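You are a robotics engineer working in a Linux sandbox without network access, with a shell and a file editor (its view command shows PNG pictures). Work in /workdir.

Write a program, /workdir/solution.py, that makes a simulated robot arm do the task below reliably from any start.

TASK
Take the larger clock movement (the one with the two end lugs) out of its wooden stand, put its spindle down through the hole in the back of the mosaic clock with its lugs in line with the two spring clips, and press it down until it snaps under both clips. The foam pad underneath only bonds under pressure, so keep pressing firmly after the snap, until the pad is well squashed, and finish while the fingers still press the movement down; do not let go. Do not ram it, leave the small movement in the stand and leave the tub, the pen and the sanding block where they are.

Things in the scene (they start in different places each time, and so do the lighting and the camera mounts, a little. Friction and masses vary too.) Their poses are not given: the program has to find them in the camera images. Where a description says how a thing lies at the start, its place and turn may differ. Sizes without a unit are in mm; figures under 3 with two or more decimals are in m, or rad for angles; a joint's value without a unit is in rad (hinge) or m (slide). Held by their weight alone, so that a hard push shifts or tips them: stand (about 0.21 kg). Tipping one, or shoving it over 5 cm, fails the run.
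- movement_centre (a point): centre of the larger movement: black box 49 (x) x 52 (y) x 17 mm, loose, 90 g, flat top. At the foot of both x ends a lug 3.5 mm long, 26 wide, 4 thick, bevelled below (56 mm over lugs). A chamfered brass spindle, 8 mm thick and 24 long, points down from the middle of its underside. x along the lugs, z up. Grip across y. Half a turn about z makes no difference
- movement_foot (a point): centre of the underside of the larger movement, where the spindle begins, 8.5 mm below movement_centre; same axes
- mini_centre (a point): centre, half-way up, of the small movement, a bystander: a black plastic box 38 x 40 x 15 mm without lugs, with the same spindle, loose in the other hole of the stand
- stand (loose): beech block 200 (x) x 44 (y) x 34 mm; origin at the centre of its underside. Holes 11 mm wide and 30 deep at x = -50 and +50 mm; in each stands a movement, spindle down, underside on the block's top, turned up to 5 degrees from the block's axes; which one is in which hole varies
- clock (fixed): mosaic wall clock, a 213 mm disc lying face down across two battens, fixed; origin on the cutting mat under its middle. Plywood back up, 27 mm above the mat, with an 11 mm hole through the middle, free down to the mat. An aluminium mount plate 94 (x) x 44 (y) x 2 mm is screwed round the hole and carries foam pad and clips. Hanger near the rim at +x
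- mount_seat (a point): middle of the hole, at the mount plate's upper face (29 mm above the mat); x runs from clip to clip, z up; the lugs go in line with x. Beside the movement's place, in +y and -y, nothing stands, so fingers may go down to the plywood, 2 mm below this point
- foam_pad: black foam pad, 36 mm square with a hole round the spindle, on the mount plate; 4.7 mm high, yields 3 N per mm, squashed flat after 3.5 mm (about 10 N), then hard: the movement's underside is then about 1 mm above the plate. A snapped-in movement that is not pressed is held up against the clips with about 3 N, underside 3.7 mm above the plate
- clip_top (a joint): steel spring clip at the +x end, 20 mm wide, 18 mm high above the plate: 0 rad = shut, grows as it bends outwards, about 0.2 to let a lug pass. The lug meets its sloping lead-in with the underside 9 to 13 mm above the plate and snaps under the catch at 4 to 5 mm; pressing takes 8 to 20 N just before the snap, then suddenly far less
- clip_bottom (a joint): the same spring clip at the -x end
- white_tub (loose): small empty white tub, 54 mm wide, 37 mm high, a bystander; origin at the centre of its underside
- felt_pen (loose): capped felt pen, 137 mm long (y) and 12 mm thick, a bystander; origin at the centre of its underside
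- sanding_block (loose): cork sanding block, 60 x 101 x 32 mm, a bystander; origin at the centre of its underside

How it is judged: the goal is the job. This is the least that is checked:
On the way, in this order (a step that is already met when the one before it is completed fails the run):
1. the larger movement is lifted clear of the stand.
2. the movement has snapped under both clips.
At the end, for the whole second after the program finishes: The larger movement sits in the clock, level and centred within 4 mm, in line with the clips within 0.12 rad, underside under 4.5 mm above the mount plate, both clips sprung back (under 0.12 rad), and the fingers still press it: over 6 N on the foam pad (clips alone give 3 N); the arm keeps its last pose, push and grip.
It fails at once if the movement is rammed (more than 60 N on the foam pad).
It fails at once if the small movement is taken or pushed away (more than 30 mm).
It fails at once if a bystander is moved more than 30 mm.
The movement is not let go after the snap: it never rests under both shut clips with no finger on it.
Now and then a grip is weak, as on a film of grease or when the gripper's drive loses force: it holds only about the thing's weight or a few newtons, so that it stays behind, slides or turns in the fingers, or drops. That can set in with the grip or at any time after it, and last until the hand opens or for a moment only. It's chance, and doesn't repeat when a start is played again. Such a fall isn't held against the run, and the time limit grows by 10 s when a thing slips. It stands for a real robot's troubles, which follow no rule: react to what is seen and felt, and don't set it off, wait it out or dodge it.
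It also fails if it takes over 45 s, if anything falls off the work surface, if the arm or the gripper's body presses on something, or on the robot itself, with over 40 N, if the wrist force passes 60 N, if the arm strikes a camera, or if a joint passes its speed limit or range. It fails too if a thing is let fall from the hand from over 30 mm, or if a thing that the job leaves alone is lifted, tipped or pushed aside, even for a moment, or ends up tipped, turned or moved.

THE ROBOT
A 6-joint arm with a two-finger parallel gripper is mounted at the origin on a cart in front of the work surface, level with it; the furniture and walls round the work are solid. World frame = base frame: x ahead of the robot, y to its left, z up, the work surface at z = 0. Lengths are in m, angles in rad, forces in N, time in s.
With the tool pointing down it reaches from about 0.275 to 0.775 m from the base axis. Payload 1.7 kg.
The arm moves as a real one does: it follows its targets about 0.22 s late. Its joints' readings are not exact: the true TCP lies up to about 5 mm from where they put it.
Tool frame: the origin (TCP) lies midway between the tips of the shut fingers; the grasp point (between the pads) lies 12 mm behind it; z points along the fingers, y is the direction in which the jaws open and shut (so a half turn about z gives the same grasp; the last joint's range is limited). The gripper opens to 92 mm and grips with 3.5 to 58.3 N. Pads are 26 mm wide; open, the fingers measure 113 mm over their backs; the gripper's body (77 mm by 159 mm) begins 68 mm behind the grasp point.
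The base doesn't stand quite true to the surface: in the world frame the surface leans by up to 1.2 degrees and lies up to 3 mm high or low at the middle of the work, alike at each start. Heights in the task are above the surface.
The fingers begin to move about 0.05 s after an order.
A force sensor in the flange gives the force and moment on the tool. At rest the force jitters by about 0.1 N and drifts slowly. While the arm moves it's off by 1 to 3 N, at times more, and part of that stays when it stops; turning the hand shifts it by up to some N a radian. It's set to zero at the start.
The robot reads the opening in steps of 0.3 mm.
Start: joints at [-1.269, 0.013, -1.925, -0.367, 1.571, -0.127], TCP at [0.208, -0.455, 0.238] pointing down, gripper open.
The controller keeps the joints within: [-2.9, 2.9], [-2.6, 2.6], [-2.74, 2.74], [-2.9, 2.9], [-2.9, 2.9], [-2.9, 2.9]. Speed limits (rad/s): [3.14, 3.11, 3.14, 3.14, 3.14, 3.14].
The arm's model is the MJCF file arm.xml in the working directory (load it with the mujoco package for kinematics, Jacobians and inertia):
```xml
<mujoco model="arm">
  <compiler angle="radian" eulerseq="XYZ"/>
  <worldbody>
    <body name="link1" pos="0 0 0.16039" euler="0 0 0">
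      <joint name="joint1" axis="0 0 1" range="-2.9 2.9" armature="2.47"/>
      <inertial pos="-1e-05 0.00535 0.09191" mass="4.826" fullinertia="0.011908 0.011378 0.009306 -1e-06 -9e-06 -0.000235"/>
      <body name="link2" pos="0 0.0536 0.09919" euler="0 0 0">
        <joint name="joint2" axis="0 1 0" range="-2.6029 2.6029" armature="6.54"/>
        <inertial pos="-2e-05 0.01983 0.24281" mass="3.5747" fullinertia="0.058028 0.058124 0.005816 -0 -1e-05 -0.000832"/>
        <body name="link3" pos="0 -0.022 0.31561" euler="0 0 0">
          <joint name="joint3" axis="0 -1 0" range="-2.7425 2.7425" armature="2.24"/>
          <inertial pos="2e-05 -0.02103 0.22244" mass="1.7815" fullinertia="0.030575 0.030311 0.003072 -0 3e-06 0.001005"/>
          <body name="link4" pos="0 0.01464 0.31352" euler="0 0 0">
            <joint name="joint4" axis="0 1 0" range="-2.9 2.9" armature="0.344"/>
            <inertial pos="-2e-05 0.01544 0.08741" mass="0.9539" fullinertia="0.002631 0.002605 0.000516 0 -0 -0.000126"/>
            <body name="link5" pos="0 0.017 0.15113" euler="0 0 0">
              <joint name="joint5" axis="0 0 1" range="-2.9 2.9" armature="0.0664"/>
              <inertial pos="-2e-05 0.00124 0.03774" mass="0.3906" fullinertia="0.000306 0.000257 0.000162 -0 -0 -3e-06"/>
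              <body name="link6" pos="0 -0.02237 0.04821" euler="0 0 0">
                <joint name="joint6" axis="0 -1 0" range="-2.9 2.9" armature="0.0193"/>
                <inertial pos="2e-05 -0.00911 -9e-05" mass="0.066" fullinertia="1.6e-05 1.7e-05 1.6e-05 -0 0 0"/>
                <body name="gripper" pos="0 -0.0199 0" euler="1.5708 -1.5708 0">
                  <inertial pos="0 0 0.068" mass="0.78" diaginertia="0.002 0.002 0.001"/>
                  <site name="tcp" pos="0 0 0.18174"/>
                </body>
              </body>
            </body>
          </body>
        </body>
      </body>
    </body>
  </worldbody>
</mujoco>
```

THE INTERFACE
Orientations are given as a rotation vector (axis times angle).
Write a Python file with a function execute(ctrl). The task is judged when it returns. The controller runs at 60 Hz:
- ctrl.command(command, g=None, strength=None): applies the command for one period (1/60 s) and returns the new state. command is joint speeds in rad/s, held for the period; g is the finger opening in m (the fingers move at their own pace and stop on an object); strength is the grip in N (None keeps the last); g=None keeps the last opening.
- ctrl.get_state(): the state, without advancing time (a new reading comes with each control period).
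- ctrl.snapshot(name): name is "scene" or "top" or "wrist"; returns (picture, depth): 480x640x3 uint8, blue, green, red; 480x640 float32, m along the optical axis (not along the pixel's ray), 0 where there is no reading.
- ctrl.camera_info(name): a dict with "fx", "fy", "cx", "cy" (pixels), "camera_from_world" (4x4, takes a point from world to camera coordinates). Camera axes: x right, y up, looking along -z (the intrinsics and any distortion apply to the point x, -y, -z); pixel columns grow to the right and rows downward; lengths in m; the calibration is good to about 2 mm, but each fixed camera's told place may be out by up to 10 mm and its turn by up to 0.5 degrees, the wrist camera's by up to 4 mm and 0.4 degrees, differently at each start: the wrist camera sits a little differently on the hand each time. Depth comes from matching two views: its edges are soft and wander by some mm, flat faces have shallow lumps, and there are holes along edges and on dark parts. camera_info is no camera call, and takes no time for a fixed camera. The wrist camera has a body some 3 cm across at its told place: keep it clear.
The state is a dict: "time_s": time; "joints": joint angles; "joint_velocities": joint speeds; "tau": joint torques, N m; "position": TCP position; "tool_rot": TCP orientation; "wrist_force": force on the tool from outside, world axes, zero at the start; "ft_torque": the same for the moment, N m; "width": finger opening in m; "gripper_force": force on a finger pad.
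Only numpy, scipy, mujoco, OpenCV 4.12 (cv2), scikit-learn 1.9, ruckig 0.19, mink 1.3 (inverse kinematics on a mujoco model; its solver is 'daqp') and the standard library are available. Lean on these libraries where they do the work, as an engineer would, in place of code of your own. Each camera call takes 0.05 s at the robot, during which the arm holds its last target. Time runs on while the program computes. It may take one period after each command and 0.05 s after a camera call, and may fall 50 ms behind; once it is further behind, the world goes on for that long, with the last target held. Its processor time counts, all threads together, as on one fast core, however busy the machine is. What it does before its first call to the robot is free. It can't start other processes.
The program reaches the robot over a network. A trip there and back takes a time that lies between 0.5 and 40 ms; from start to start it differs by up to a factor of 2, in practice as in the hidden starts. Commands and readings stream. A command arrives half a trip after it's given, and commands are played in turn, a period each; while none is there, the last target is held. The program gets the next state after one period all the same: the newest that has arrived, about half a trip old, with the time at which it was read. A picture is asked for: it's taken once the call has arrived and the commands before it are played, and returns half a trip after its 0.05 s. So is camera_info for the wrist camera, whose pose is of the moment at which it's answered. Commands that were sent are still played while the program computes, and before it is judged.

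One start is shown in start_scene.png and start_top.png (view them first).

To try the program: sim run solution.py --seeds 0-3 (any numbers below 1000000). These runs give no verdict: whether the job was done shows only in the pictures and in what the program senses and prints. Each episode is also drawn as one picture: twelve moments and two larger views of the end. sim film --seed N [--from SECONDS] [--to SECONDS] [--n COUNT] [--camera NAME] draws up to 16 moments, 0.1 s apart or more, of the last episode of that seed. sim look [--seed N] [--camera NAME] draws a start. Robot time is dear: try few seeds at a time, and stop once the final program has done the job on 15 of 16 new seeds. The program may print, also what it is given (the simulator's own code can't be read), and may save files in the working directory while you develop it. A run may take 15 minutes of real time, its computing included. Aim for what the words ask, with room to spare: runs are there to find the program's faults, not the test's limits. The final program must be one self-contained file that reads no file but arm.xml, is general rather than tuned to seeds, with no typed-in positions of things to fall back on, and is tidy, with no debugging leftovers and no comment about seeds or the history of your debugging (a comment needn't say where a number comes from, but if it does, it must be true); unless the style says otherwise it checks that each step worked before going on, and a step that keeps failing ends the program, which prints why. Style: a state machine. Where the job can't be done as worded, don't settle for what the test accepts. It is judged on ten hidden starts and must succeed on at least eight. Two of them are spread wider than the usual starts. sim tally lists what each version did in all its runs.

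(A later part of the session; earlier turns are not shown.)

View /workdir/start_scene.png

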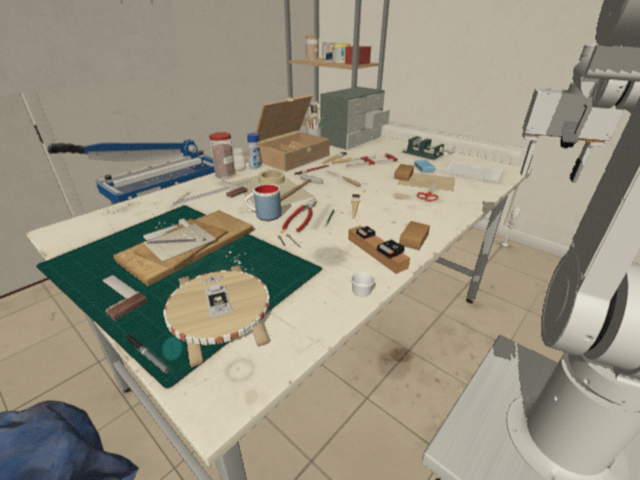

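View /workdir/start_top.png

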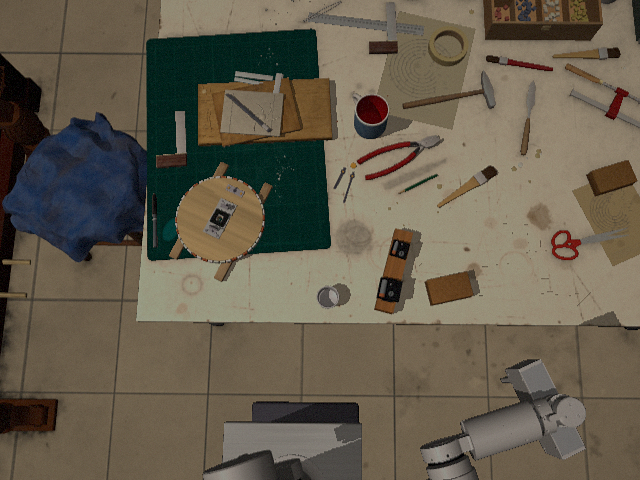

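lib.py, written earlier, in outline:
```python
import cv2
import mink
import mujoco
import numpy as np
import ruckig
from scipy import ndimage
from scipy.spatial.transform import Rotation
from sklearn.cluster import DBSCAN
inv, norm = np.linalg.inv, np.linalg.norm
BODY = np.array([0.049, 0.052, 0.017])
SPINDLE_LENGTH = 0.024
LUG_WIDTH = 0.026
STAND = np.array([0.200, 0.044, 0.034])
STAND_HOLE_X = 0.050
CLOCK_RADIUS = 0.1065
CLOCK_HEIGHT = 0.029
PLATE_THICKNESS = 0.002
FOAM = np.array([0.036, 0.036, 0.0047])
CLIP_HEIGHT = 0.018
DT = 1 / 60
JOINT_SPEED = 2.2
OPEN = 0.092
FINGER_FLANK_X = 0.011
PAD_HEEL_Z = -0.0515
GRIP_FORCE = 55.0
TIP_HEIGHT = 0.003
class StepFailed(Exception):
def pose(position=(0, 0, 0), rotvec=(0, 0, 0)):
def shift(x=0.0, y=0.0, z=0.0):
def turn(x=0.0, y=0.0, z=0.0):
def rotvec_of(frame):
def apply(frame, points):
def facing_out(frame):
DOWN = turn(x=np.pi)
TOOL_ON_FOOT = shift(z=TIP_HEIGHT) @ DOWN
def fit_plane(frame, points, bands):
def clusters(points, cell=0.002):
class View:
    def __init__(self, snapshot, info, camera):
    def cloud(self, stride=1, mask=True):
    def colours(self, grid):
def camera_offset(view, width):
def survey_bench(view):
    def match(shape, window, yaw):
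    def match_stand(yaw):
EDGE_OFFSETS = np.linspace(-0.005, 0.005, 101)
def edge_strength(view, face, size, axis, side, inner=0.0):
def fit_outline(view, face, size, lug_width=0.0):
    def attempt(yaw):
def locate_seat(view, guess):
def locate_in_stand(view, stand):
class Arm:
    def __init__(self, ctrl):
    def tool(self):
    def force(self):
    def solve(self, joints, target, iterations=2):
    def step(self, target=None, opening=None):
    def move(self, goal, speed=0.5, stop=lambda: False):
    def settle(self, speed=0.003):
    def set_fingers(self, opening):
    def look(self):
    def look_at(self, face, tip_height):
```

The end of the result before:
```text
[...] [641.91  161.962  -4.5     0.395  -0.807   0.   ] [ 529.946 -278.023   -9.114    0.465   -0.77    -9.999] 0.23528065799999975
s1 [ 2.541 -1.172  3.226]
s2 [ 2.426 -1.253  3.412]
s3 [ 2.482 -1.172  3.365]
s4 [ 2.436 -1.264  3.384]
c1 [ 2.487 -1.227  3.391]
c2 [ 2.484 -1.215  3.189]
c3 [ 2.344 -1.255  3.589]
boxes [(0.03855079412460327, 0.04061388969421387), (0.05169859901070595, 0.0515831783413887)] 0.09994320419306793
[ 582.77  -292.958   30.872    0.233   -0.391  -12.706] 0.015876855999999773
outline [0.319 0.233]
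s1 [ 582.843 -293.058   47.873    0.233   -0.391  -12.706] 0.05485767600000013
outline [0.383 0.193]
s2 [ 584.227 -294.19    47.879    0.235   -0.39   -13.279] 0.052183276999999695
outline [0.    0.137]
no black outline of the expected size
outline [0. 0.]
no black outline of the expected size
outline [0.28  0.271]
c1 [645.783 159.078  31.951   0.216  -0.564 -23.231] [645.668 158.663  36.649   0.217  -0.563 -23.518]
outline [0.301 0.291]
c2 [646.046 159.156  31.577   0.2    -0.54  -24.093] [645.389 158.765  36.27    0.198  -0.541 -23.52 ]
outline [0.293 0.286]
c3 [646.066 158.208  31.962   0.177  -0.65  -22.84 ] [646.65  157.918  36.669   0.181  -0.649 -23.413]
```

```bash
cd /workdir; cat > rec.py <<'E'


import pickle as _pk, time as _tm, traceback as _tb
np.set_printoptions(precision=3, suppress=True, linewidth=170)
class _Rec:
    def __init__(s, c): s.c=c; s.log=[]; s.snaps=[]; s.arm=None
    def command(s,v,g=None,strength=None):
        g,strength=_tamper(s,g,strength)
        st=s.c.command(v,g,strength); s.log.append((st,s.arm.target.copy(),s.arm.force_zero.copy(),g)); return st
    def get_state(s): return s.c.get_state()
    def camera_info(s,n): return s.c.camera_info(n)
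    def snapshot(s,n):
        r=s.c.snapshot(n); st=s.c.get_state()
        if n=='wrist': ci=s.arm.camera_info; cam=pose(st['position'],st['tool_rot'])@s.arm.camera_in_tool
        else: ci=s.c.camera_info(n); cam=inv(ci['camera_from_world'])
        s.snaps.append((n,r,ci,cam,st)); return r
def _tamper(s,g,strength): return g,strength
_init=Arm.__init__
def _i(self,ctrl): ctrl.arm=self; _init(self,ctrl)
Arm.__init__=_i
_jinit=Job.__init__
def _j(self,ctrl): ctrl.job=self; _jinit(self,ctrl)
Job.__init__=_j
_execute=execute
def execute(ctrl):
    r=_Rec(ctrl)
    try: _execute(r)
    except Exception: print(_tb.format_exc())
    finally:
        n=f'data/r_{_tm.time_ns()//1000%10**11}.pkl'; print(n)
        _pk.dump(dict(log=r.log,snaps=r.snaps,job={k:v for k,v in vars(r.job).items() if isinstance(v,np.ndarray)}),open(n,'wb'))
E
cat > job0.py <<'E'
def S(T): return np.r_[T[:3,3]*1e3,np.degrees(rotvec_of(T))]
class Job:
    def __init__(s,ctrl): s.arm=Arm(ctrl); s.ctrl=ctrl
    def run(s):
        arm=s.arm;ctrl=s.ctrl
        ci=ctrl.camera_info('top'); clock,stand=survey_bench(View(ctrl.snapshot('top'),ci,inv(ci['camera_from_world'])))
        arm.calibrate_camera()
        seat=clock@shift(z=CLOCK_HEIGHT)
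        seat=locate_seat(arm.look_at(seat,.09),seat)
        v=arm.look_at(seat,.04); seat=locate_seat(v,seat); print(S(seat))
        s.seat=seat=fit_outline(v,seat@shift(z=FOAM[2]),FOAM)@shift(z=-FOAM[2]); print(S(seat))
        arm.move(shift(z=.03)@arm.target)
        foot=locate_in_stand(arm.look_at(stand@shift(x=.025),.14),stand); print(S(foot))
        top=foot@shift(z=BODY[2])
        s.foot=foot=fit_outline(arm.look_at(top,.035),top,BODY,LUG_WIDTH)@shift(z=-BODY[2]); print(S(foot))
        arm.move(foot@shift(z=.035)@TOOL_ON_FOOT); arm.move(foot@TOOL_ON_FOOT,.08); arm.settle(); arm.look()
        print(arm.set_fingers(0),arm.force,arm.state['gripper_force']); arm.look()
        s.held=held=inv(arm.tool)@foot; print('held',S(DOWN@held))
        arm.move(foot@shift(z=.045)@TOOL_ON_FOOT,.1); arm.settle(); arm.look()
        held=DOWN@shift(x=held[0,3],z=-held[2,3])
        arm.move(seat@shift(z=.05)@inv(held)); arm.move(seat@shift(z=.033)@inv(held),.05); arm.settle(); arm.look()
        print('hover',S(inv(seat)@arm.tool@held),arm.state['time_s'])
        ok=arm.move(seat@shift(z=.015)@inv(held),.012,stop=lambda:arm.force[2]>5); print(ok)
        if not ok: return
        arm.look(); z=.015
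        for i in range(330):
            z-=np.clip((25-arm.force[2])*.0004,-.005,.007)*DT; z=max(z,-.004)
            arm.step(seat@shift(z=z)@inv(held))
        arm.look()
        for i in range(120): arm.step()
        arm.look()
def execute(ctrl): Job(ctrl).run()
E
cat lib.py job0.py rec.py > dev.py; sim run dev.py --seeds 0-1
```

```text
seed 0: ran (23.88 s, 0.4 s of it while the program computed)
  peaks (forces smoothed over 0.04 s; joint_speed as a share of its limit): {'wrist_N': 34.01, 'joint_speed': 0.59}
  printed:
    cam [-0.98  -0.117 -0.556]
    [619.51  134.504  33.793   0.506  -0.645 -26.636]
    outline [0.355 0.347]
    [619.234 134.198  33.787   0.512  -0.642 -27.496]
    boxes [(0.0398796908557415, 0.038415271788835526), (0.05140833929181099, 0.05238218605518341)] 0.10043043296834293
    [ 468.425 -153.391   32.666    0.553   -0.55     9.527]
    outline [0.346 0.25 ]
    [ 469.312 -152.105   32.687    0.574   -0.527    4.943]
    0.051792 [-0.101  0.373  1.036] 54.991037249565125
    held [-0.675  0.332 -3.74   0.05   0.109  0.002]
    hover [ 0.377  0.181 33.907  0.044 -0.07  -0.005] 13.2417
    True
    data/r_17277519940.pkl
seed 1: ran (24.28 s, 0.39 s of it while the program computed)
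  peaks (forces smoothed over 0.04 s; joint_speed as a share of its limit): {'wrist_N': 33.68, 'joint_speed': 0.4}
  printed:
    cam [-0.305 -3.983 -0.093]
    [609.116 201.317  34.766  -0.067  -0.591  25.943]
    outline [0.246 0.224]
    [609.109 200.646  34.765  -0.067  -0.591  25.943]
    boxes [(0.03885204717516899, 0.040271881967782974), (0.051560595631599426, 0.05086616426706314)] 0.10078212022761783
    [ 598.178 -148.446   35.346    0.517   -0.646   -4.134]
    outline [0.273 0.214]
    [ 597.275 -147.078   35.347    0.512   -0.649   -3.274]
    0.05148 [0.054 0.269 0.65 ] 54.99834179878235
    held [-0.448  0.186 -3.641  0.04   0.076 -0.001]
    hover [ 1.011 -0.312 34.507 -0.039 -0.161 -0.005] 13.6667
    True
    data/r_17277650420.pkl
seed 0 drawn, picture: /workdir/pics/film_7_0.png
seed 1 drawn, picture: /workdir/pics/film_7_1.png
2 run
```

```bash
cd /workdir; cat > show.py <<'E'
from lib import *
import pickle,sys
np.set_printoptions(precision=2,suppress=True,linewidth=170)
d=pickle.load(open(sys.argv[1],'rb'));t0=float(sys.argv[2]);k=int(sys.argv[3]);seat=d['job']['seat']
t1=float(sys.argv[4]) if len(sys.argv)>4 else 99
for st,T,f0,g in [l for l in d['log'] if t0<l[0]['time_s']<t1][::k]:
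    print(f"{st['time_s']:.2f}",apply(inv(seat),st['position'])*1e3,apply(inv(seat),T[:3,3])*1e3,(st['wrist_force']-f0)@seat[:3,:3],st['ft_torque']@seat[:3,:3],round(st['width']*1e3,1),round(st['gripper_force'],1))
I=[]
for n,r,ci,cam,st in d['snaps'][-12:]:
    a=cv2.resize(r[0][130:390,180:440],(480,480),interpolation=cv2.INTER_CUBIC);a=(255*(a/255)**.7).astype('u1');cv2.putText(a,str(st['time_s']),(5,20),0,.7,(0,0,255),2);I.append(a)
while len(I)%4:I.append(I[0]*0)
cv2.imwrite('m.png',np.vstack([np.hstack(I[i:i+4]) for i in range(0,len(I),4)]))
E
python3 show.py data/r_17277519940.pkl 14.5 10;python3 show.py data/r_17277650420.pkl 13.5 7
```

View /workdir/m.png

View /workdir/pics/film_7_0.png

```text
14.51 [ 1.06  0.25 25.05] [ 0.68 -0.   21.92] [-0.28  0.28  0.47] [-0.1   0.15  0.04] 51.8 55.0
14.68 [ 1.    0.22 22.98] [ 0.68 -0.   19.92] [-0.17  0.12 -0.46] [-0.1   0.16  0.04] 51.8 55.0
14.89 [ 0.95  0.21 20.39] [ 0.68 -0.   18.51] [-0.2  -0.19  0.1 ] [-0.1   0.15  0.04] 51.8 55.0
15.06 [ 0.96  0.2  19.21] [ 0.68 -0.   17.34] [-0.52  0.45 -0.12] [-0.11  0.16  0.03] 51.8 55.0
15.22 [ 1.01  0.26 18.23] [ 0.68 -0.   16.17] [-0.48  0.02  0.43] [-0.1   0.16  0.05] 51.8 55.0
15.39 [ 1.02  0.24 17.03] [ 0.68 -0.   15.01] [-0.16 -0.34 -0.05] [-0.13  0.16  0.04] 51.8 55.0
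15.56 [ 0.9   0.28 15.86] [ 0.68  0.   13.84] [-0.86 -0.7   0.66] [-0.09  0.26  0.04] 51.8 55.0
15.72 [ 0.94  0.3  14.74] [ 0.68  0.   12.67] [-0.92  0.17  1.09] [-0.1   0.33  0.03] 51.8 55.0
15.89 [ 1.1   0.39 13.83] [ 0.68 -0.   11.51] [-0.79  0.17  2.39] [-0.11  0.27  0.03] 51.8 55.0
16.06 [ 1.12  0.42 12.73] [ 0.68 -0.   10.34] [-0.77  0.21  3.87] [-0.1   0.3   0.04] 51.8 55.0
16.23 [ 1.26  0.51 11.8 ] [ 0.68 -0.    9.17] [-1.25  0.12  6.17] [-0.11  0.3   0.05] 51.8 55.0
16.39 [ 1.18  0.47 10.56] [ 0.68 -0.    8.02] [-1.61 -0.38  2.09] [-0.11  0.35  0.06] 51.8 55.0
16.56 [ 0.48 -0.03  7.94] [ 0.68 -0.    6.85] [ 0.9   1.13 -1.67] [ 0.14 -0.14  0.02] 51.8 55.0
16.73 [0.88 0.17 7.57] [ 0.68 -0.    5.68] [-2.02 -0.76  2.81] [-0.33  0.46  0.04] 51.8 55.0
16.89 [0.99 0.28 6.75] [ 0.68 -0.    4.52] [-2.54 -1.97  5.36] [-0.46  0.69  0.03] 51.8 55.0
17.06 [1.03 0.28 5.72] [0.68 0.   3.36] [-4.94 -3.35  8.81] [-0.76  1.11  0.04] 51.8 55.0
17.23 [1.22 0.44 5.13] [0.68 0.   2.4 ] [-10.19  -7.51  17.01] [-1.54  2.16  0.02] 51.8 55.0
17.39 [1.54 0.66 5.08] [ 0.68 -0.    1.91] [-12.19  -8.75  21.12] [-1.85  2.68  0.03] 51.8 55.0
17.56 [1.73 0.77 5.01] [ 0.68 -0.    1.74] [-14.93 -10.55  24.2 ] [-2.16  3.12  0.01] 51.8 55.1
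17.73 [1.74 0.81 5.  ] [ 0.68 -0.    1.78] [-17.72 -12.15  26.66] [-2.57  3.63  0.01] 51.8 55.1
17.89 [1.77 0.82 5.04] [ 0.68 -0.    1.9 ] [-17.92 -12.27  27.26] [-2.62  3.69  0.02] 51.8 55.1
18.06 [1.78 0.8  5.03] [ 0.68 -0.    2.02] [-17.52 -12.51  26.79] [-2.62  3.69  0.03] 51.8 55.1
18.23 [1.75 0.81 5.  ] [0.68 0.   2.15] [-17.54 -12.66  27.23] [-2.62  3.68  0.02] 51.8 55.1
18.39 [1.74 0.81 5.  ] [ 0.68 -0.    2.27] [-17.57 -12.67  27.16] [-2.63  3.68  0.03] 51.8 55.1
18.56 [1.76 0.81 5.01] [ 0.68 -0.    2.4 ] [-17.89 -12.61  27.11] [-2.62  3.7   0.02] 51.8 55.1
18.73 [1.79 0.81 5.03] [0.68 0.   2.52] [-17.85 -12.29  27.15] [-2.62  3.69  0.01] 51.8 55.1
18.89 [1.74 0.85 5.01] [ 0.68 -0.    2.65] [-17.63 -12.22  27.32] [-2.62  3.67  0.02] 51.8 55.1
19.06 [1.79 0.81 5.05] [0.68 0.   2.77] [-17.89 -12.62  27.47] [-2.63  3.69  0.02] 51.8 55.1
19.23 [1.75 0.81 5.01] [ 0.68 -0.    2.89] [-17.43 -12.44  27.39] [-2.62  3.69  0.03] 51.8 55.1
19.39 [1.74 0.83 5.  ] [ 0.68 -0.    3.01] [-17.73 -12.13  27.37] [-2.6   3.69  0.02] 51.8 55.1
19.56 [1.77 0.82 5.02] [ 0.68 -0.    3.13] [-17.51 -12.36  27.39] [-2.62  3.69  0.03] 51.8 55.1
19.73 [1.75 0.83 5.03] [0.68 0.   3.26] [-17.65 -12.38  27.22] [-2.61  3.7   0.02] 51.8 55.1
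19.89 [1.8  0.78 5.05] [0.68 0.   3.38] [-17.68 -12.28  27.36] [-2.63  3.68  0.03] 51.8 55.1
20.06 [1.75 0.8  4.99] [ 0.68 -0.    3.51] [-17.27 -12.44  27.3 ] [-2.63  3.68  0.03] 51.8 55.1
20.23 [1.75 0.82 5.01] [ 0.68 -0.    3.64] [-17.78 -12.32  27.09] [-2.63  3.69  0.04] 51.8 55.1
20.45 [1.75 0.83 5.02] [ 0.68 -0.    3.74] [-17.6  -12.34  27.29] [-2.63  3.67  0.02] 51.8 55.1
20.62 [1.76 0.82 5.01] [ 0.68 -0.    3.74] [-17.7  -12.28  27.04] [-2.61  3.7   0.02] 51.8 55.1
20.78 [1.77 0.79 5.  ] [ 0.68 -0.    3.74] [-17.67 -12.47  27.02] [-2.62  3.69  0.01] 51.8 55.1
20.95 [1.74 0.78 4.98] [ 0.68 -0.    3.74] [-17.67 -12.05  27.33] [-2.62  3.71  0.02] 51.8 55.1
21.12 [1.78 0.81 5.03] [ 0.68 -0.    3.74] [-18.   -12.14  26.84] [-2.63  3.69  0.03] 51.8 55.1
21.28 [1.78 0.8  5.01] [ 0.68 -0.    3.74] [-17.83 -12.1   27.21] [-2.62  3.69  0.02] 51.8 55.1
21.45 [1.77 0.82 5.02] [ 0.68 -0.    3.74] [-17.3  -12.26  27.19] [-2.61  3.69  0.03] 51.8 55.1
21.62 [1.77 0.82 5.03] [ 0.68 -0.    3.74] [-17.71 -12.23  27.11] [-2.61  3.68  0.02] 51.8 55.1
21.78 [1.75 0.83 5.  ] [ 0.68 -0.    3.74] [-17.39 -12.34  27.27] [-2.61  3.69  0.03] 51.8 55.1
21.95 [1.76 0.82 5.  ] [ 0.68 -0.    3.74] [-17.77 -12.54  27.07] [-2.61  3.69  0.02] 51.8 55.1
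22.12 [1.76 0.82 5.02] [ 0.68 -0.    3.74] [-17.41 -12.36  27.2 ] [-2.63  3.69  0.02] 51.8 55.1
22.28 [1.78 0.82 5.04] [ 0.68 -0.    3.74] [-17.43 -12.24  27.07] [-2.61  3.69  0.02] 51.8 55.1
13.51 [ 1.25 -0.43 38.22] [ 0.45  0.   36.64] [0.03 3.37 1.32] [ 0.05 -0.03  0.12] 51.5 55.0
13.68 [ 1.43 -0.32 38.1 ] [ 0.45 -0.   36.63] [ 0.14 -0.04 -0.33] [ 0.03 -0.05  0.12] 51.5 55.0
13.80 [ 1.34 -0.23 37.84] [ 0.45  0.   35.42] [ 0.08 -0.03 -0.15] [ 0.04 -0.03  0.12] 51.5 55.0
13.92 [ 1.12 -0.17 37.07] [ 0.45 -0.   34.02] [-0.12  0.42 -0.15] [ 0.06 -0.02  0.14] 51.5 55.0
14.03 [ 0.94 -0.12 35.72] [ 0.45  0.   32.62] [ 0.09  0.28 -0.43] [ 0.05 -0.02  0.11] 51.5 55.0
14.15 [ 0.84 -0.13 34.24] [ 0.45 -0.   31.22] [ 0.21 -0.07 -0.17] [ 0.06 -0.02  0.13] 51.5 55.0
14.27 [ 0.81 -0.08 32.83] [ 0.45 -0.   29.82] [-0.12 -0.06 -0.12] [ 0.07 -0.02  0.12] 51.5 55.0
14.38 [ 0.82 -0.11 31.49] [ 0.45 -0.   28.42] [-0.63  0.11 -0.09] [ 0.05 -0.03  0.13] 51.5 55.0
14.50 [ 0.79 -0.07 30.05] [ 0.45 -0.   27.02] [-0.34  0.81 -0.87] [ 0.05 -0.03  0.13] 51.5 55.0
14.62 [ 0.81 -0.08 28.67] [ 0.45  0.   25.62] [-0.09  0.46 -0.47] [ 0.04 -0.02  0.12] 51.5 55.0
14.73 [ 0.82 -0.12 27.32] [ 0.45 -0.   24.22] [-0.26  0.5  -0.13] [ 0.06 -0.04  0.14] 51.5 55.0
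14.85 [ 0.83 -0.09 25.9 ] [ 0.45 -0.   22.82] [-0.21  0.39  0.23] [ 0.03 -0.03  0.13] 51.5 55.0
14.97 [ 0.8  -0.08 24.48] [ 0.45 -0.   21.42] [-0.38  0.2  -0.1 ] [ 0.05 -0.03  0.14] 51.5 55.0
15.08 [ 0.8  -0.11 23.06] [ 0.45 -0.   20.02] [-0.37 -0.34 -0.01] [ 0.05 -0.03  0.12] 51.5 55.0
15.20 [ 0.8  -0.09 21.68] [ 0.45 -0.   18.69] [-0.36 -0.36 -0.56] [ 0.06 -0.04  0.14] 51.5 55.0
15.37 [ 0.74 -0.07 19.83] [ 0.45 -0.   18.06] [-0.24 -0.48 -0.09] [ 0.05 -0.04  0.13] 51.5 55.0
15.48 [ 0.79 -0.1  19.14] [ 0.45 -0.   17.24] [-0.24 -0.27 -0.22] [ 0.06 -0.05  0.11] 51.5 55.0
15.60 [ 0.85 -0.1  18.5 ] [ 0.45 -0.   16.42] [-0.45 -0.23 -0.45] [ 0.04 -0.02  0.12] 51.5 55.0
15.72 [ 0.82 -0.07 17.63] [ 0.45 -0.   15.61] [-0.07  0.02 -0.59] [ 0.05 -0.03  0.13] 51.5 55.0
15.83 [ 0.79 -0.07 16.79] [ 0.45  0.   14.79] [-0.69  0.16 -0.07] [0.04 0.05 0.13] 51.5 55.0
15.95 [ 0.82 -0.07 16.04] [ 0.45 -0.   13.97] [-1.31  0.07  0.4 ] [0.05 0.09 0.13] 51.5 55.0
16.07 [ 0.84 -0.1  15.25] [ 0.45  0.   13.16] [-1.83  0.24  0.56] [0.05 0.14 0.14] 51.5 55.0
16.18 [ 0.87 -0.06 14.45] [ 0.45 -0.   12.34] [-1.75  0.42  1.28] [0.06 0.19 0.12] 51.5 55.0
16.30 [ 1.06 -0.13 13.9 ] [ 0.45  0.   11.52] [-1.32  0.48  2.25] [0.06 0.13 0.13] 51.5 55.0
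16.42 [ 1.11 -0.15 13.18] [ 0.45  0.   10.71] [-1.39  0.16  3.08] [0.04 0.14 0.12] 51.5 55.0
16.53 [ 1.16 -0.16 12.44] [ 0.45 -0.    9.89] [-1.59  0.46  4.31] [0.06 0.16 0.13] 51.5 55.0
16.65 [ 1.28 -0.22 11.78] [ 0.45 -0.    9.07] [-1.73  0.31  6.49] [0.08 0.16 0.12] 51.5 55.0
16.77 [ 1.32 -0.21 11.07] [ 0.45 -0.    8.26] [-1.37 -0.02  2.63] [0.07 0.2  0.13] 51.5 55.0
16.88 [ 0.56 -0.07  9.05] [ 0.45 -0.    7.44] [-0.56 -0.28  0.94] [0.02 0.05 0.12] 51.5 55.0
17.00 [ 0.36 -0.01  7.8 ] [ 0.45 -0.    6.63] [0.09 0.06 1.14] [ 0.09 -0.18  0.12] 51.5 55.0
17.12 [ 0.65 -0.09  7.61] [0.45 0.   5.81] [-1.92  0.25  2.84] [0.15 0.25 0.15] 51.5 55.0
17.23 [ 0.85 -0.11  7.26] [ 0.45 -0.    4.99] [-2.43  0.51  4.49] [0.22 0.38 0.15] 51.5 55.0
17.35 [ 0.89 -0.13  6.51] [ 0.45 -0.    4.18] [-4.17  0.89  5.82] [0.3  0.73 0.15] 51.5 55.0
17.47 [ 0.99 -0.14  5.89] [ 0.45 -0.    3.37] [-4.88  1.08  8.26] [0.38 0.89 0.15] 51.5 55.0
17.58 [ 1.13 -0.18  5.36] [ 0.45 -0.    2.62] [-5.57  1.14  9.92] [0.42 1.09 0.16] 51.5 55.0
17.70 [ 1.43 -0.23  5.18] [0.45 0.   2.03] [-8.5   2.31 14.8 ] [0.63 1.68 0.18] 51.5 55.0
17.82 [ 1.7  -0.3   5.13] [ 0.45 -0.    1.64] [-11.41   2.86  18.79] [0.77 2.19 0.16] 51.5 55.0
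17.93 [ 1.87 -0.32  5.11] [ 0.45 -0.    1.46] [-16.19   4.23  24.28] [0.99 3.22 0.16] 51.5 55.0
18.05 [ 1.93 -0.33  5.07] [0.45 0.   1.46] [-19.04   4.38  27.02] [1.11 3.79 0.15] 51.5 55.0
18.17 [ 1.92 -0.35  5.05] [0.45 0.   1.56] [-20.36   4.53  27.76] [1.14 4.04 0.15] 51.5 55.0
18.28 [ 1.95 -0.33  5.07] [ 0.45 -0.    1.67] [-20.32   4.45  28.1 ] [1.15 4.02 0.15] 51.5 55.0
18.40 [ 1.93 -0.35  5.06] [0.45 0.   1.79] [-20.04   4.44  27.38] [1.14 4.03 0.13] 51.5 55.0
18.52 [ 1.93 -0.34  5.05] [ 0.45 -0.    1.9 ] [-20.24   4.48  27.73] [1.16 4.02 0.14] 51.5 55.0
18.63 [ 1.96 -0.36  5.08] [ 0.45 -0.    2.02] [-19.97   4.78  27.66] [1.18 4.04 0.15] 51.5 55.0
18.75 [ 1.93 -0.37  5.08] [ 0.45 -0.    2.13] [-20.3    4.43  27.78] [1.17 4.02 0.14] 51.5 55.0
18.87 [ 1.94 -0.33  5.06] [ 0.45 -0.    2.25] [-20.24   4.28  27.71] [1.17 4.03 0.16] 51.5 55.0
18.98 [ 1.93 -0.33  5.06] [ 0.45 -0.    2.36] [-20.45   4.54  27.42] [1.15 4.02 0.15] 51.5 55.0
19.10 [ 1.92 -0.35  5.03] [0.45 0.   2.48] [-20.12   4.9   27.61] [1.16 4.03 0.14] 51.5 55.0
19.22 [ 1.93 -0.34  5.04] [0.45 0.   2.59] [-20.39   4.25  27.55] [1.17 4.02 0.16] 51.5 55.0
19.33 [ 1.92 -0.34  5.05] [ 0.45 -0.    2.7 ] [-20.57   4.57  27.83] [1.17 4.05 0.15] 51.5 55.0
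19.45 [ 1.92 -0.33  5.03] [0.45 0.   2.82] [-20.46   4.13  27.82] [1.15 4.02 0.15] 51.5 55.0
19.57 [ 1.94 -0.34  5.07] [0.45 0.   2.93] [-20.4    4.51  27.84] [1.17 4.05 0.14] 51.5 55.0
19.68 [ 1.93 -0.32  5.08] [ 0.45 -0.    3.05] [-20.57   4.59  27.37] [1.15 4.03 0.17] 51.5 55.0
19.80 [ 1.94 -0.35  5.07] [ 0.45 -0.    3.16] [-20.37   4.35  27.86] [1.17 4.04 0.14] 51.5 55.0
19.92 [ 1.93 -0.35  5.05] [ 0.45 -0.    3.27] [-20.38   4.53  27.86] [1.15 4.03 0.16] 51.5 55.0
20.03 [ 1.93 -0.33  5.04] [ 0.45 -0.    3.39] [-20.45   4.51  27.82] [1.17 4.02 0.14] 51.5 55.0
20.15 [ 1.93 -0.34  5.06] [ 0.45 -0.    3.5 ] [-20.67   4.44  27.44] [1.15 4.02 0.16] 51.5 55.0
20.27 [ 1.93 -0.34  5.07] [ 0.45 -0.    3.61] [-20.3    4.79  27.52] [1.17 4.03 0.16] 51.5 55.0
20.38 [ 1.93 -0.32  5.04] [ 0.45 -0.    3.72] [-19.99   4.41  27.99] [1.17 4.02 0.16] 51.5 55.0
20.50 [ 1.93 -0.36  5.06] [0.45 0.   3.84] [-19.63   4.48  27.83] [1.13 3.88 0.15] 51.5 55.0
20.62 [ 1.93 -0.33  5.06] [ 0.45 -0.    3.96] [-19.9    4.36  27.98] [1.13 3.88 0.15] 51.5 55.0
20.73 [ 1.89 -0.32  5.03] [0.45 0.   4.09] [-18.91   4.12  28.4 ] [1.09 3.72 0.15] 51.5 55.0
20.90 [ 1.91 -0.32  5.05] [ 0.45 -0.    4.15] [-18.86   3.83  28.19] [1.1  3.73 0.14] 51.5 55.0
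21.02 [ 1.9  -0.37  5.04] [ 0.45 -0.    4.15] [-18.38   3.84  28.5 ] [1.07 3.57 0.16] 51.5 55.0
21.13 [ 1.9  -0.36  5.06] [ 0.45 -0.    4.15] [-18.04   4.16  28.61] [1.06 3.55 0.14] 51.5 55.0
21.25 [ 1.91 -0.34  5.05] [ 0.45 -0.    4.15] [-17.75   3.88  28.42] [1.04 3.56 0.15] 51.5 55.0
21.37 [ 1.93 -0.34  5.09] [ 0.45 -0.    4.15] [-17.7   4.   28.4] [1.05 3.57 0.16] 51.5 55.0
21.48 [ 1.91 -0.34  5.07] [ 0.45 -0.    4.15] [-18.02   4.25  28.36] [1.07 3.57 0.13] 51.5 55.0
21.60 [ 1.91 -0.33  5.05] [ 0.45 -0.    4.15] [-18.31   4.05  28.27] [1.06 3.56 0.14] 51.5 55.0
21.72 [ 1.9  -0.34  5.06] [ 0.45 -0.    4.15] [-18.13   4.03  28.18] [1.07 3.56 0.14] 51.5 55.0
21.83 [ 1.91 -0.35  5.05] [ 0.45 -0.    4.15] [-18.18   4.03  28.82] [1.06 3.56 0.15] 51.5 55.0
21.95 [ 1.92 -0.36  5.06] [ 0.45 -0.    4.15] [-17.95   3.95  28.33] [1.07 3.57 0.13] 51.5 55.0
22.07 [ 1.91 -0.36  5.07] [ 0.45 -0.    4.15] [-17.84   4.07  28.62] [1.07 3.57 0.14] 51.5 55.0
22.18 [ 1.9  -0.35  5.05] [ 0.45 -0.    4.15] [-18.01   4.23  28.78] [1.06 3.56 0.14] 51.5 55.0
22.30 [ 1.92 -0.32  5.07] [ 0.45 -0.    4.15] [-18.05   4.13  28.58] [1.05 3.57 0.15] 51.5 55.0
22.42 [ 1.89 -0.33  5.02] [ 0.45 -0.    4.15] [-18.19   4.26  28.56] [1.06 3.56 0.13] 51.5 55.0
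22.53 [ 1.9  -0.36  5.07] [ 0.45 -0.    4.15] [-18.08   4.24  28.56] [1.05 3.55 0.13] 51.5 55.0
22.65 [ 1.91 -0.34  5.04] [ 0.45 -0.    4.15] [-18.34   3.97  28.2 ] [1.06 3.56 0.14] 51.5 55.0
22.77 [ 1.9  -0.33  5.06] [ 0.45 -0.    4.15] [-18.1    4.02  28.67] [1.04 3.54 0.12] 51.5 55.0
```

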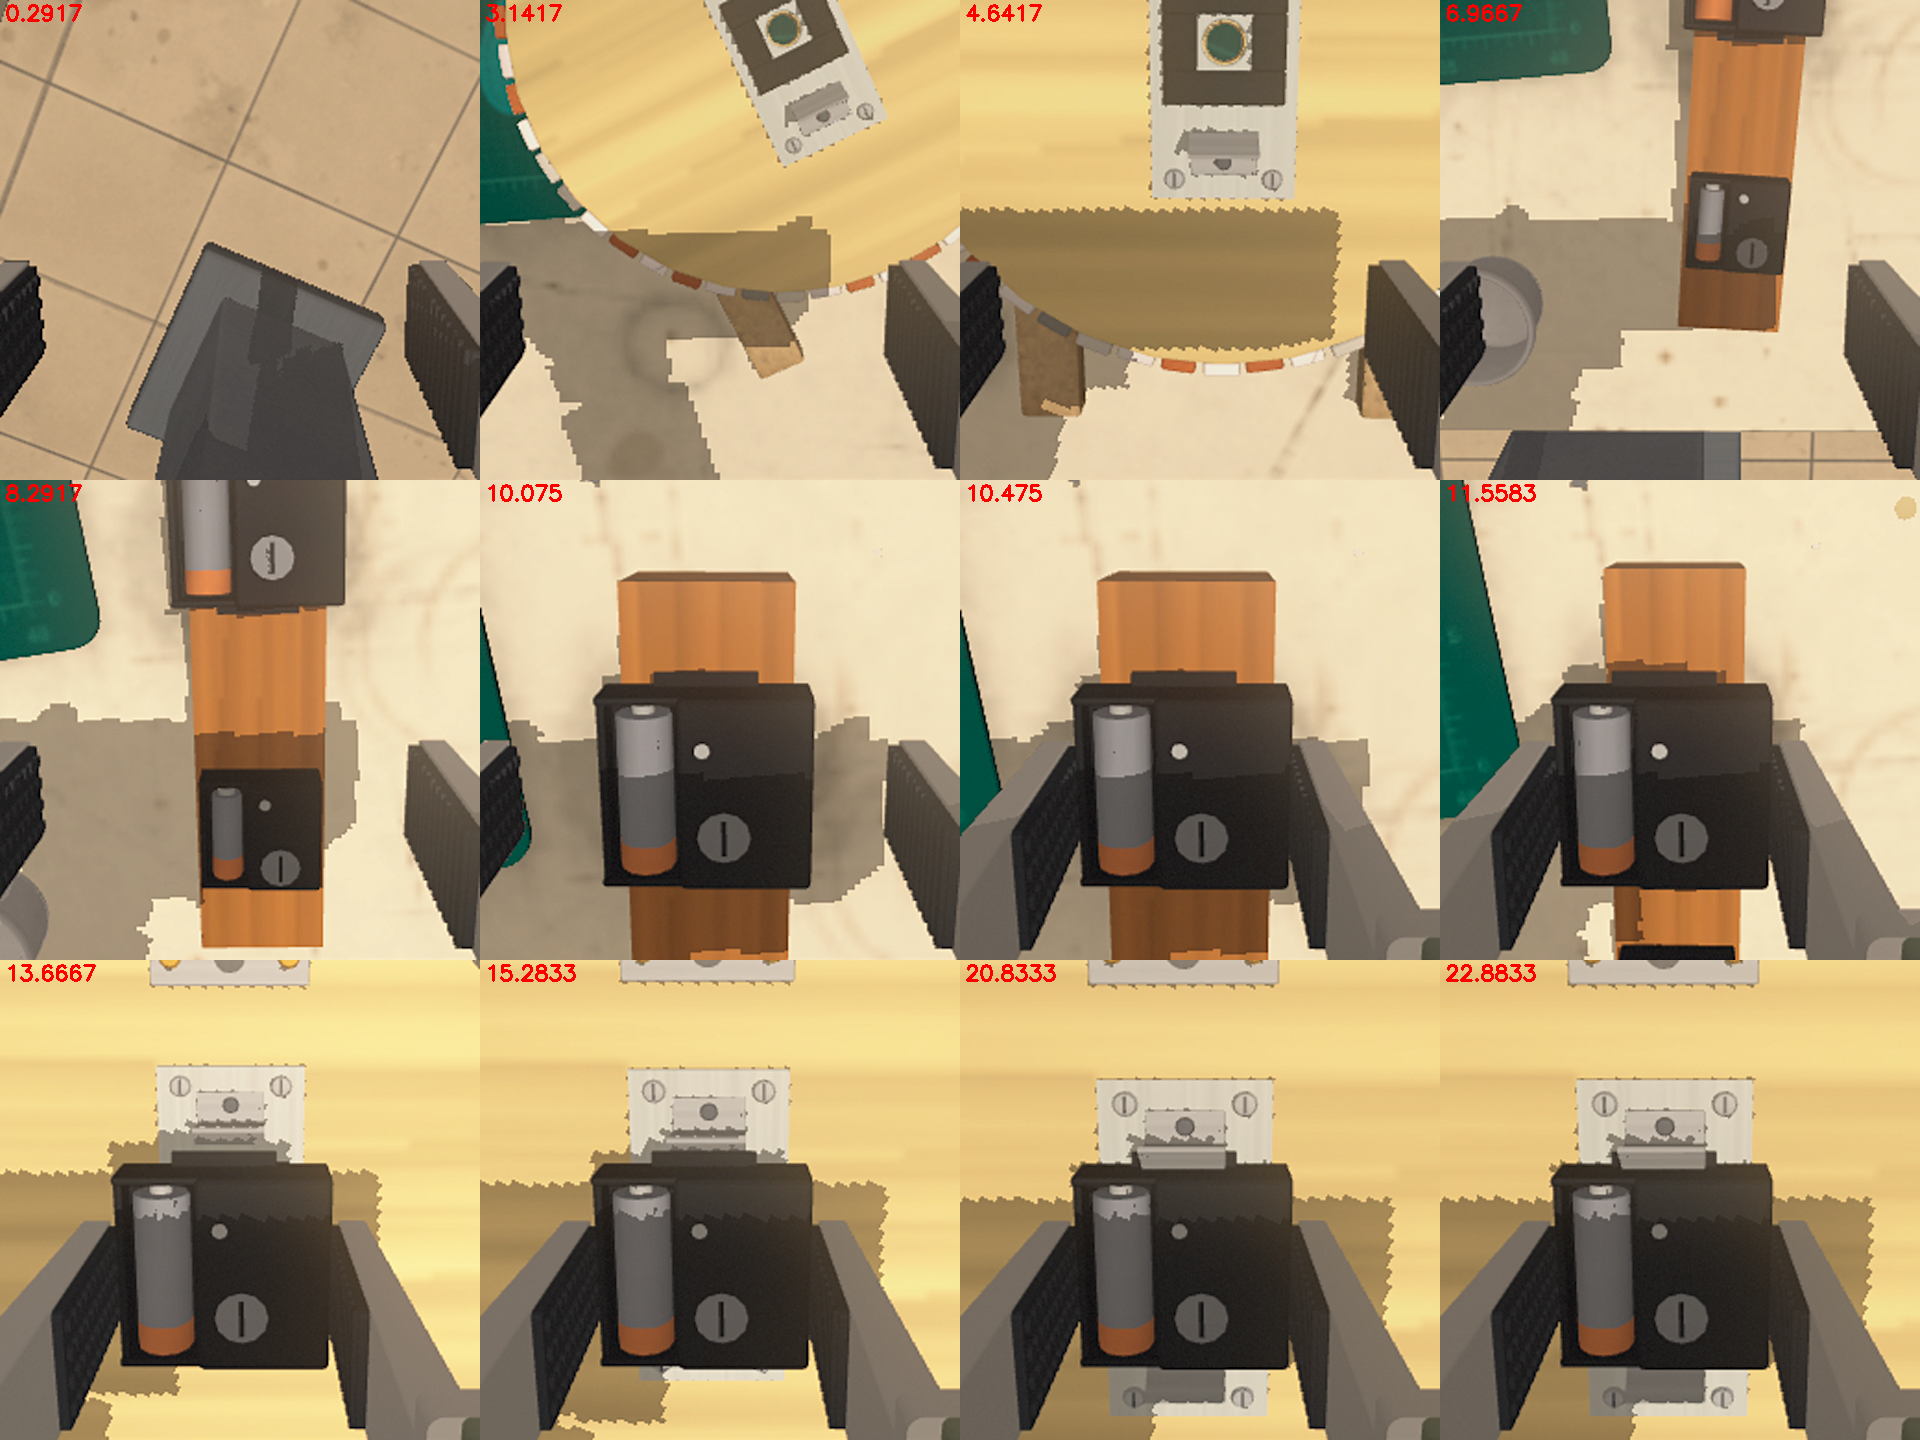

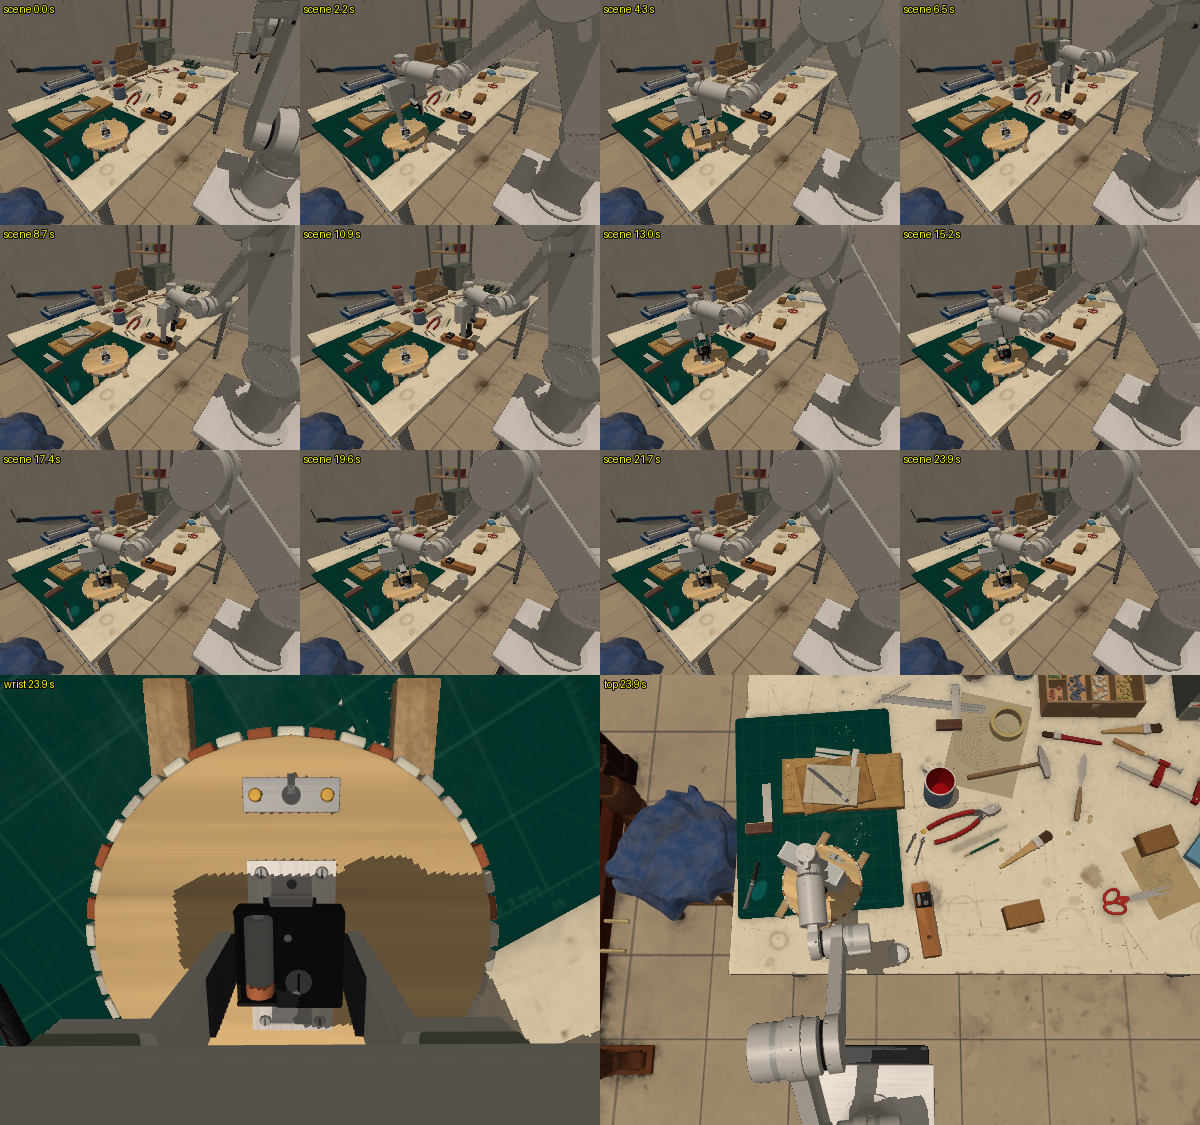

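```bash
cd /workdir; cat > drop.py <<'E'
import mujoco,numpy as np,collections
m=mujoco.MjModel.from_xml_string('''<mujoco><option timestep="0.001" cone="elliptic"/><default><geom solref="0.005 1" friction="0.6"/></default><worldbody><geom type="plane" size="1 1 1"/>
<body><freejoint/><geom type="box" size=".0245 .026 .0085" pos="0 0 .0085" mass=".08"/><geom type="box" size=".028 .013 .002" pos="0 0 .002" mass=".002"/><geom type="capsule" size=".004 .01" pos="0 0 -.01" mass=".008"/></body></worldbody></mujoco>''')
d=mujoco.MjData(m);r=np.random.default_rng(0)
for h in(.025,.055):
 for v in(0,.12,.25,.5):
  c=collections.Counter();D=[]
  for i in range(60):
    mujoco.mj_resetData(m,d);d.qpos[2]=h+.024;d.qpos[4:7]=r.normal(0,[.005,.06,.005]);d.qvel[:2]=v*r.normal(0,.25),v;d.qvel[3:]=r.normal(0,[.5,1.5,.2])
    mujoco.mj_step(m,d,1500);R=d.xmat[1].reshape(3,3);z=R[2]
    c['upside' if z[2]<-.8 else ('side' if z[2]<.3 else 'tilt')+('_onlug' if abs(z[0])>abs(z[1]) else '_ony')]+=1;D.append(np.hypot(*d.qpos[:2]))
  print(h,v,dict(c),np.mean(D).round(3))
E
python3 drop.py
```

```text
0.025 0 {'tilt_onlug': 53, 'tilt_ony': 7} 0.014
0.025 0.12 {'tilt_onlug': 38, 'tilt_ony': 22} 0.022
0.025 0.25 {'tilt_ony': 35, 'tilt_onlug': 25} 0.034
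0.025 0.5 {'tilt_ony': 48, 'tilt_onlug': 4, 'side_ony': 8} 0.061
0.055 0 {'tilt_onlug': 46, 'tilt_ony': 13, 'upside': 1} 0.014
0.055 0.12 {'tilt_onlug': 38, 'tilt_ony': 21, 'upside': 1} 0.025
0.055 0.25 {'tilt_ony': 33, 'tilt_onlug': 27} 0.041
0.055 0.5 {'tilt_onlug': 10, 'side_ony': 5, 'tilt_ony': 39, 'upside': 6} 0.084
```

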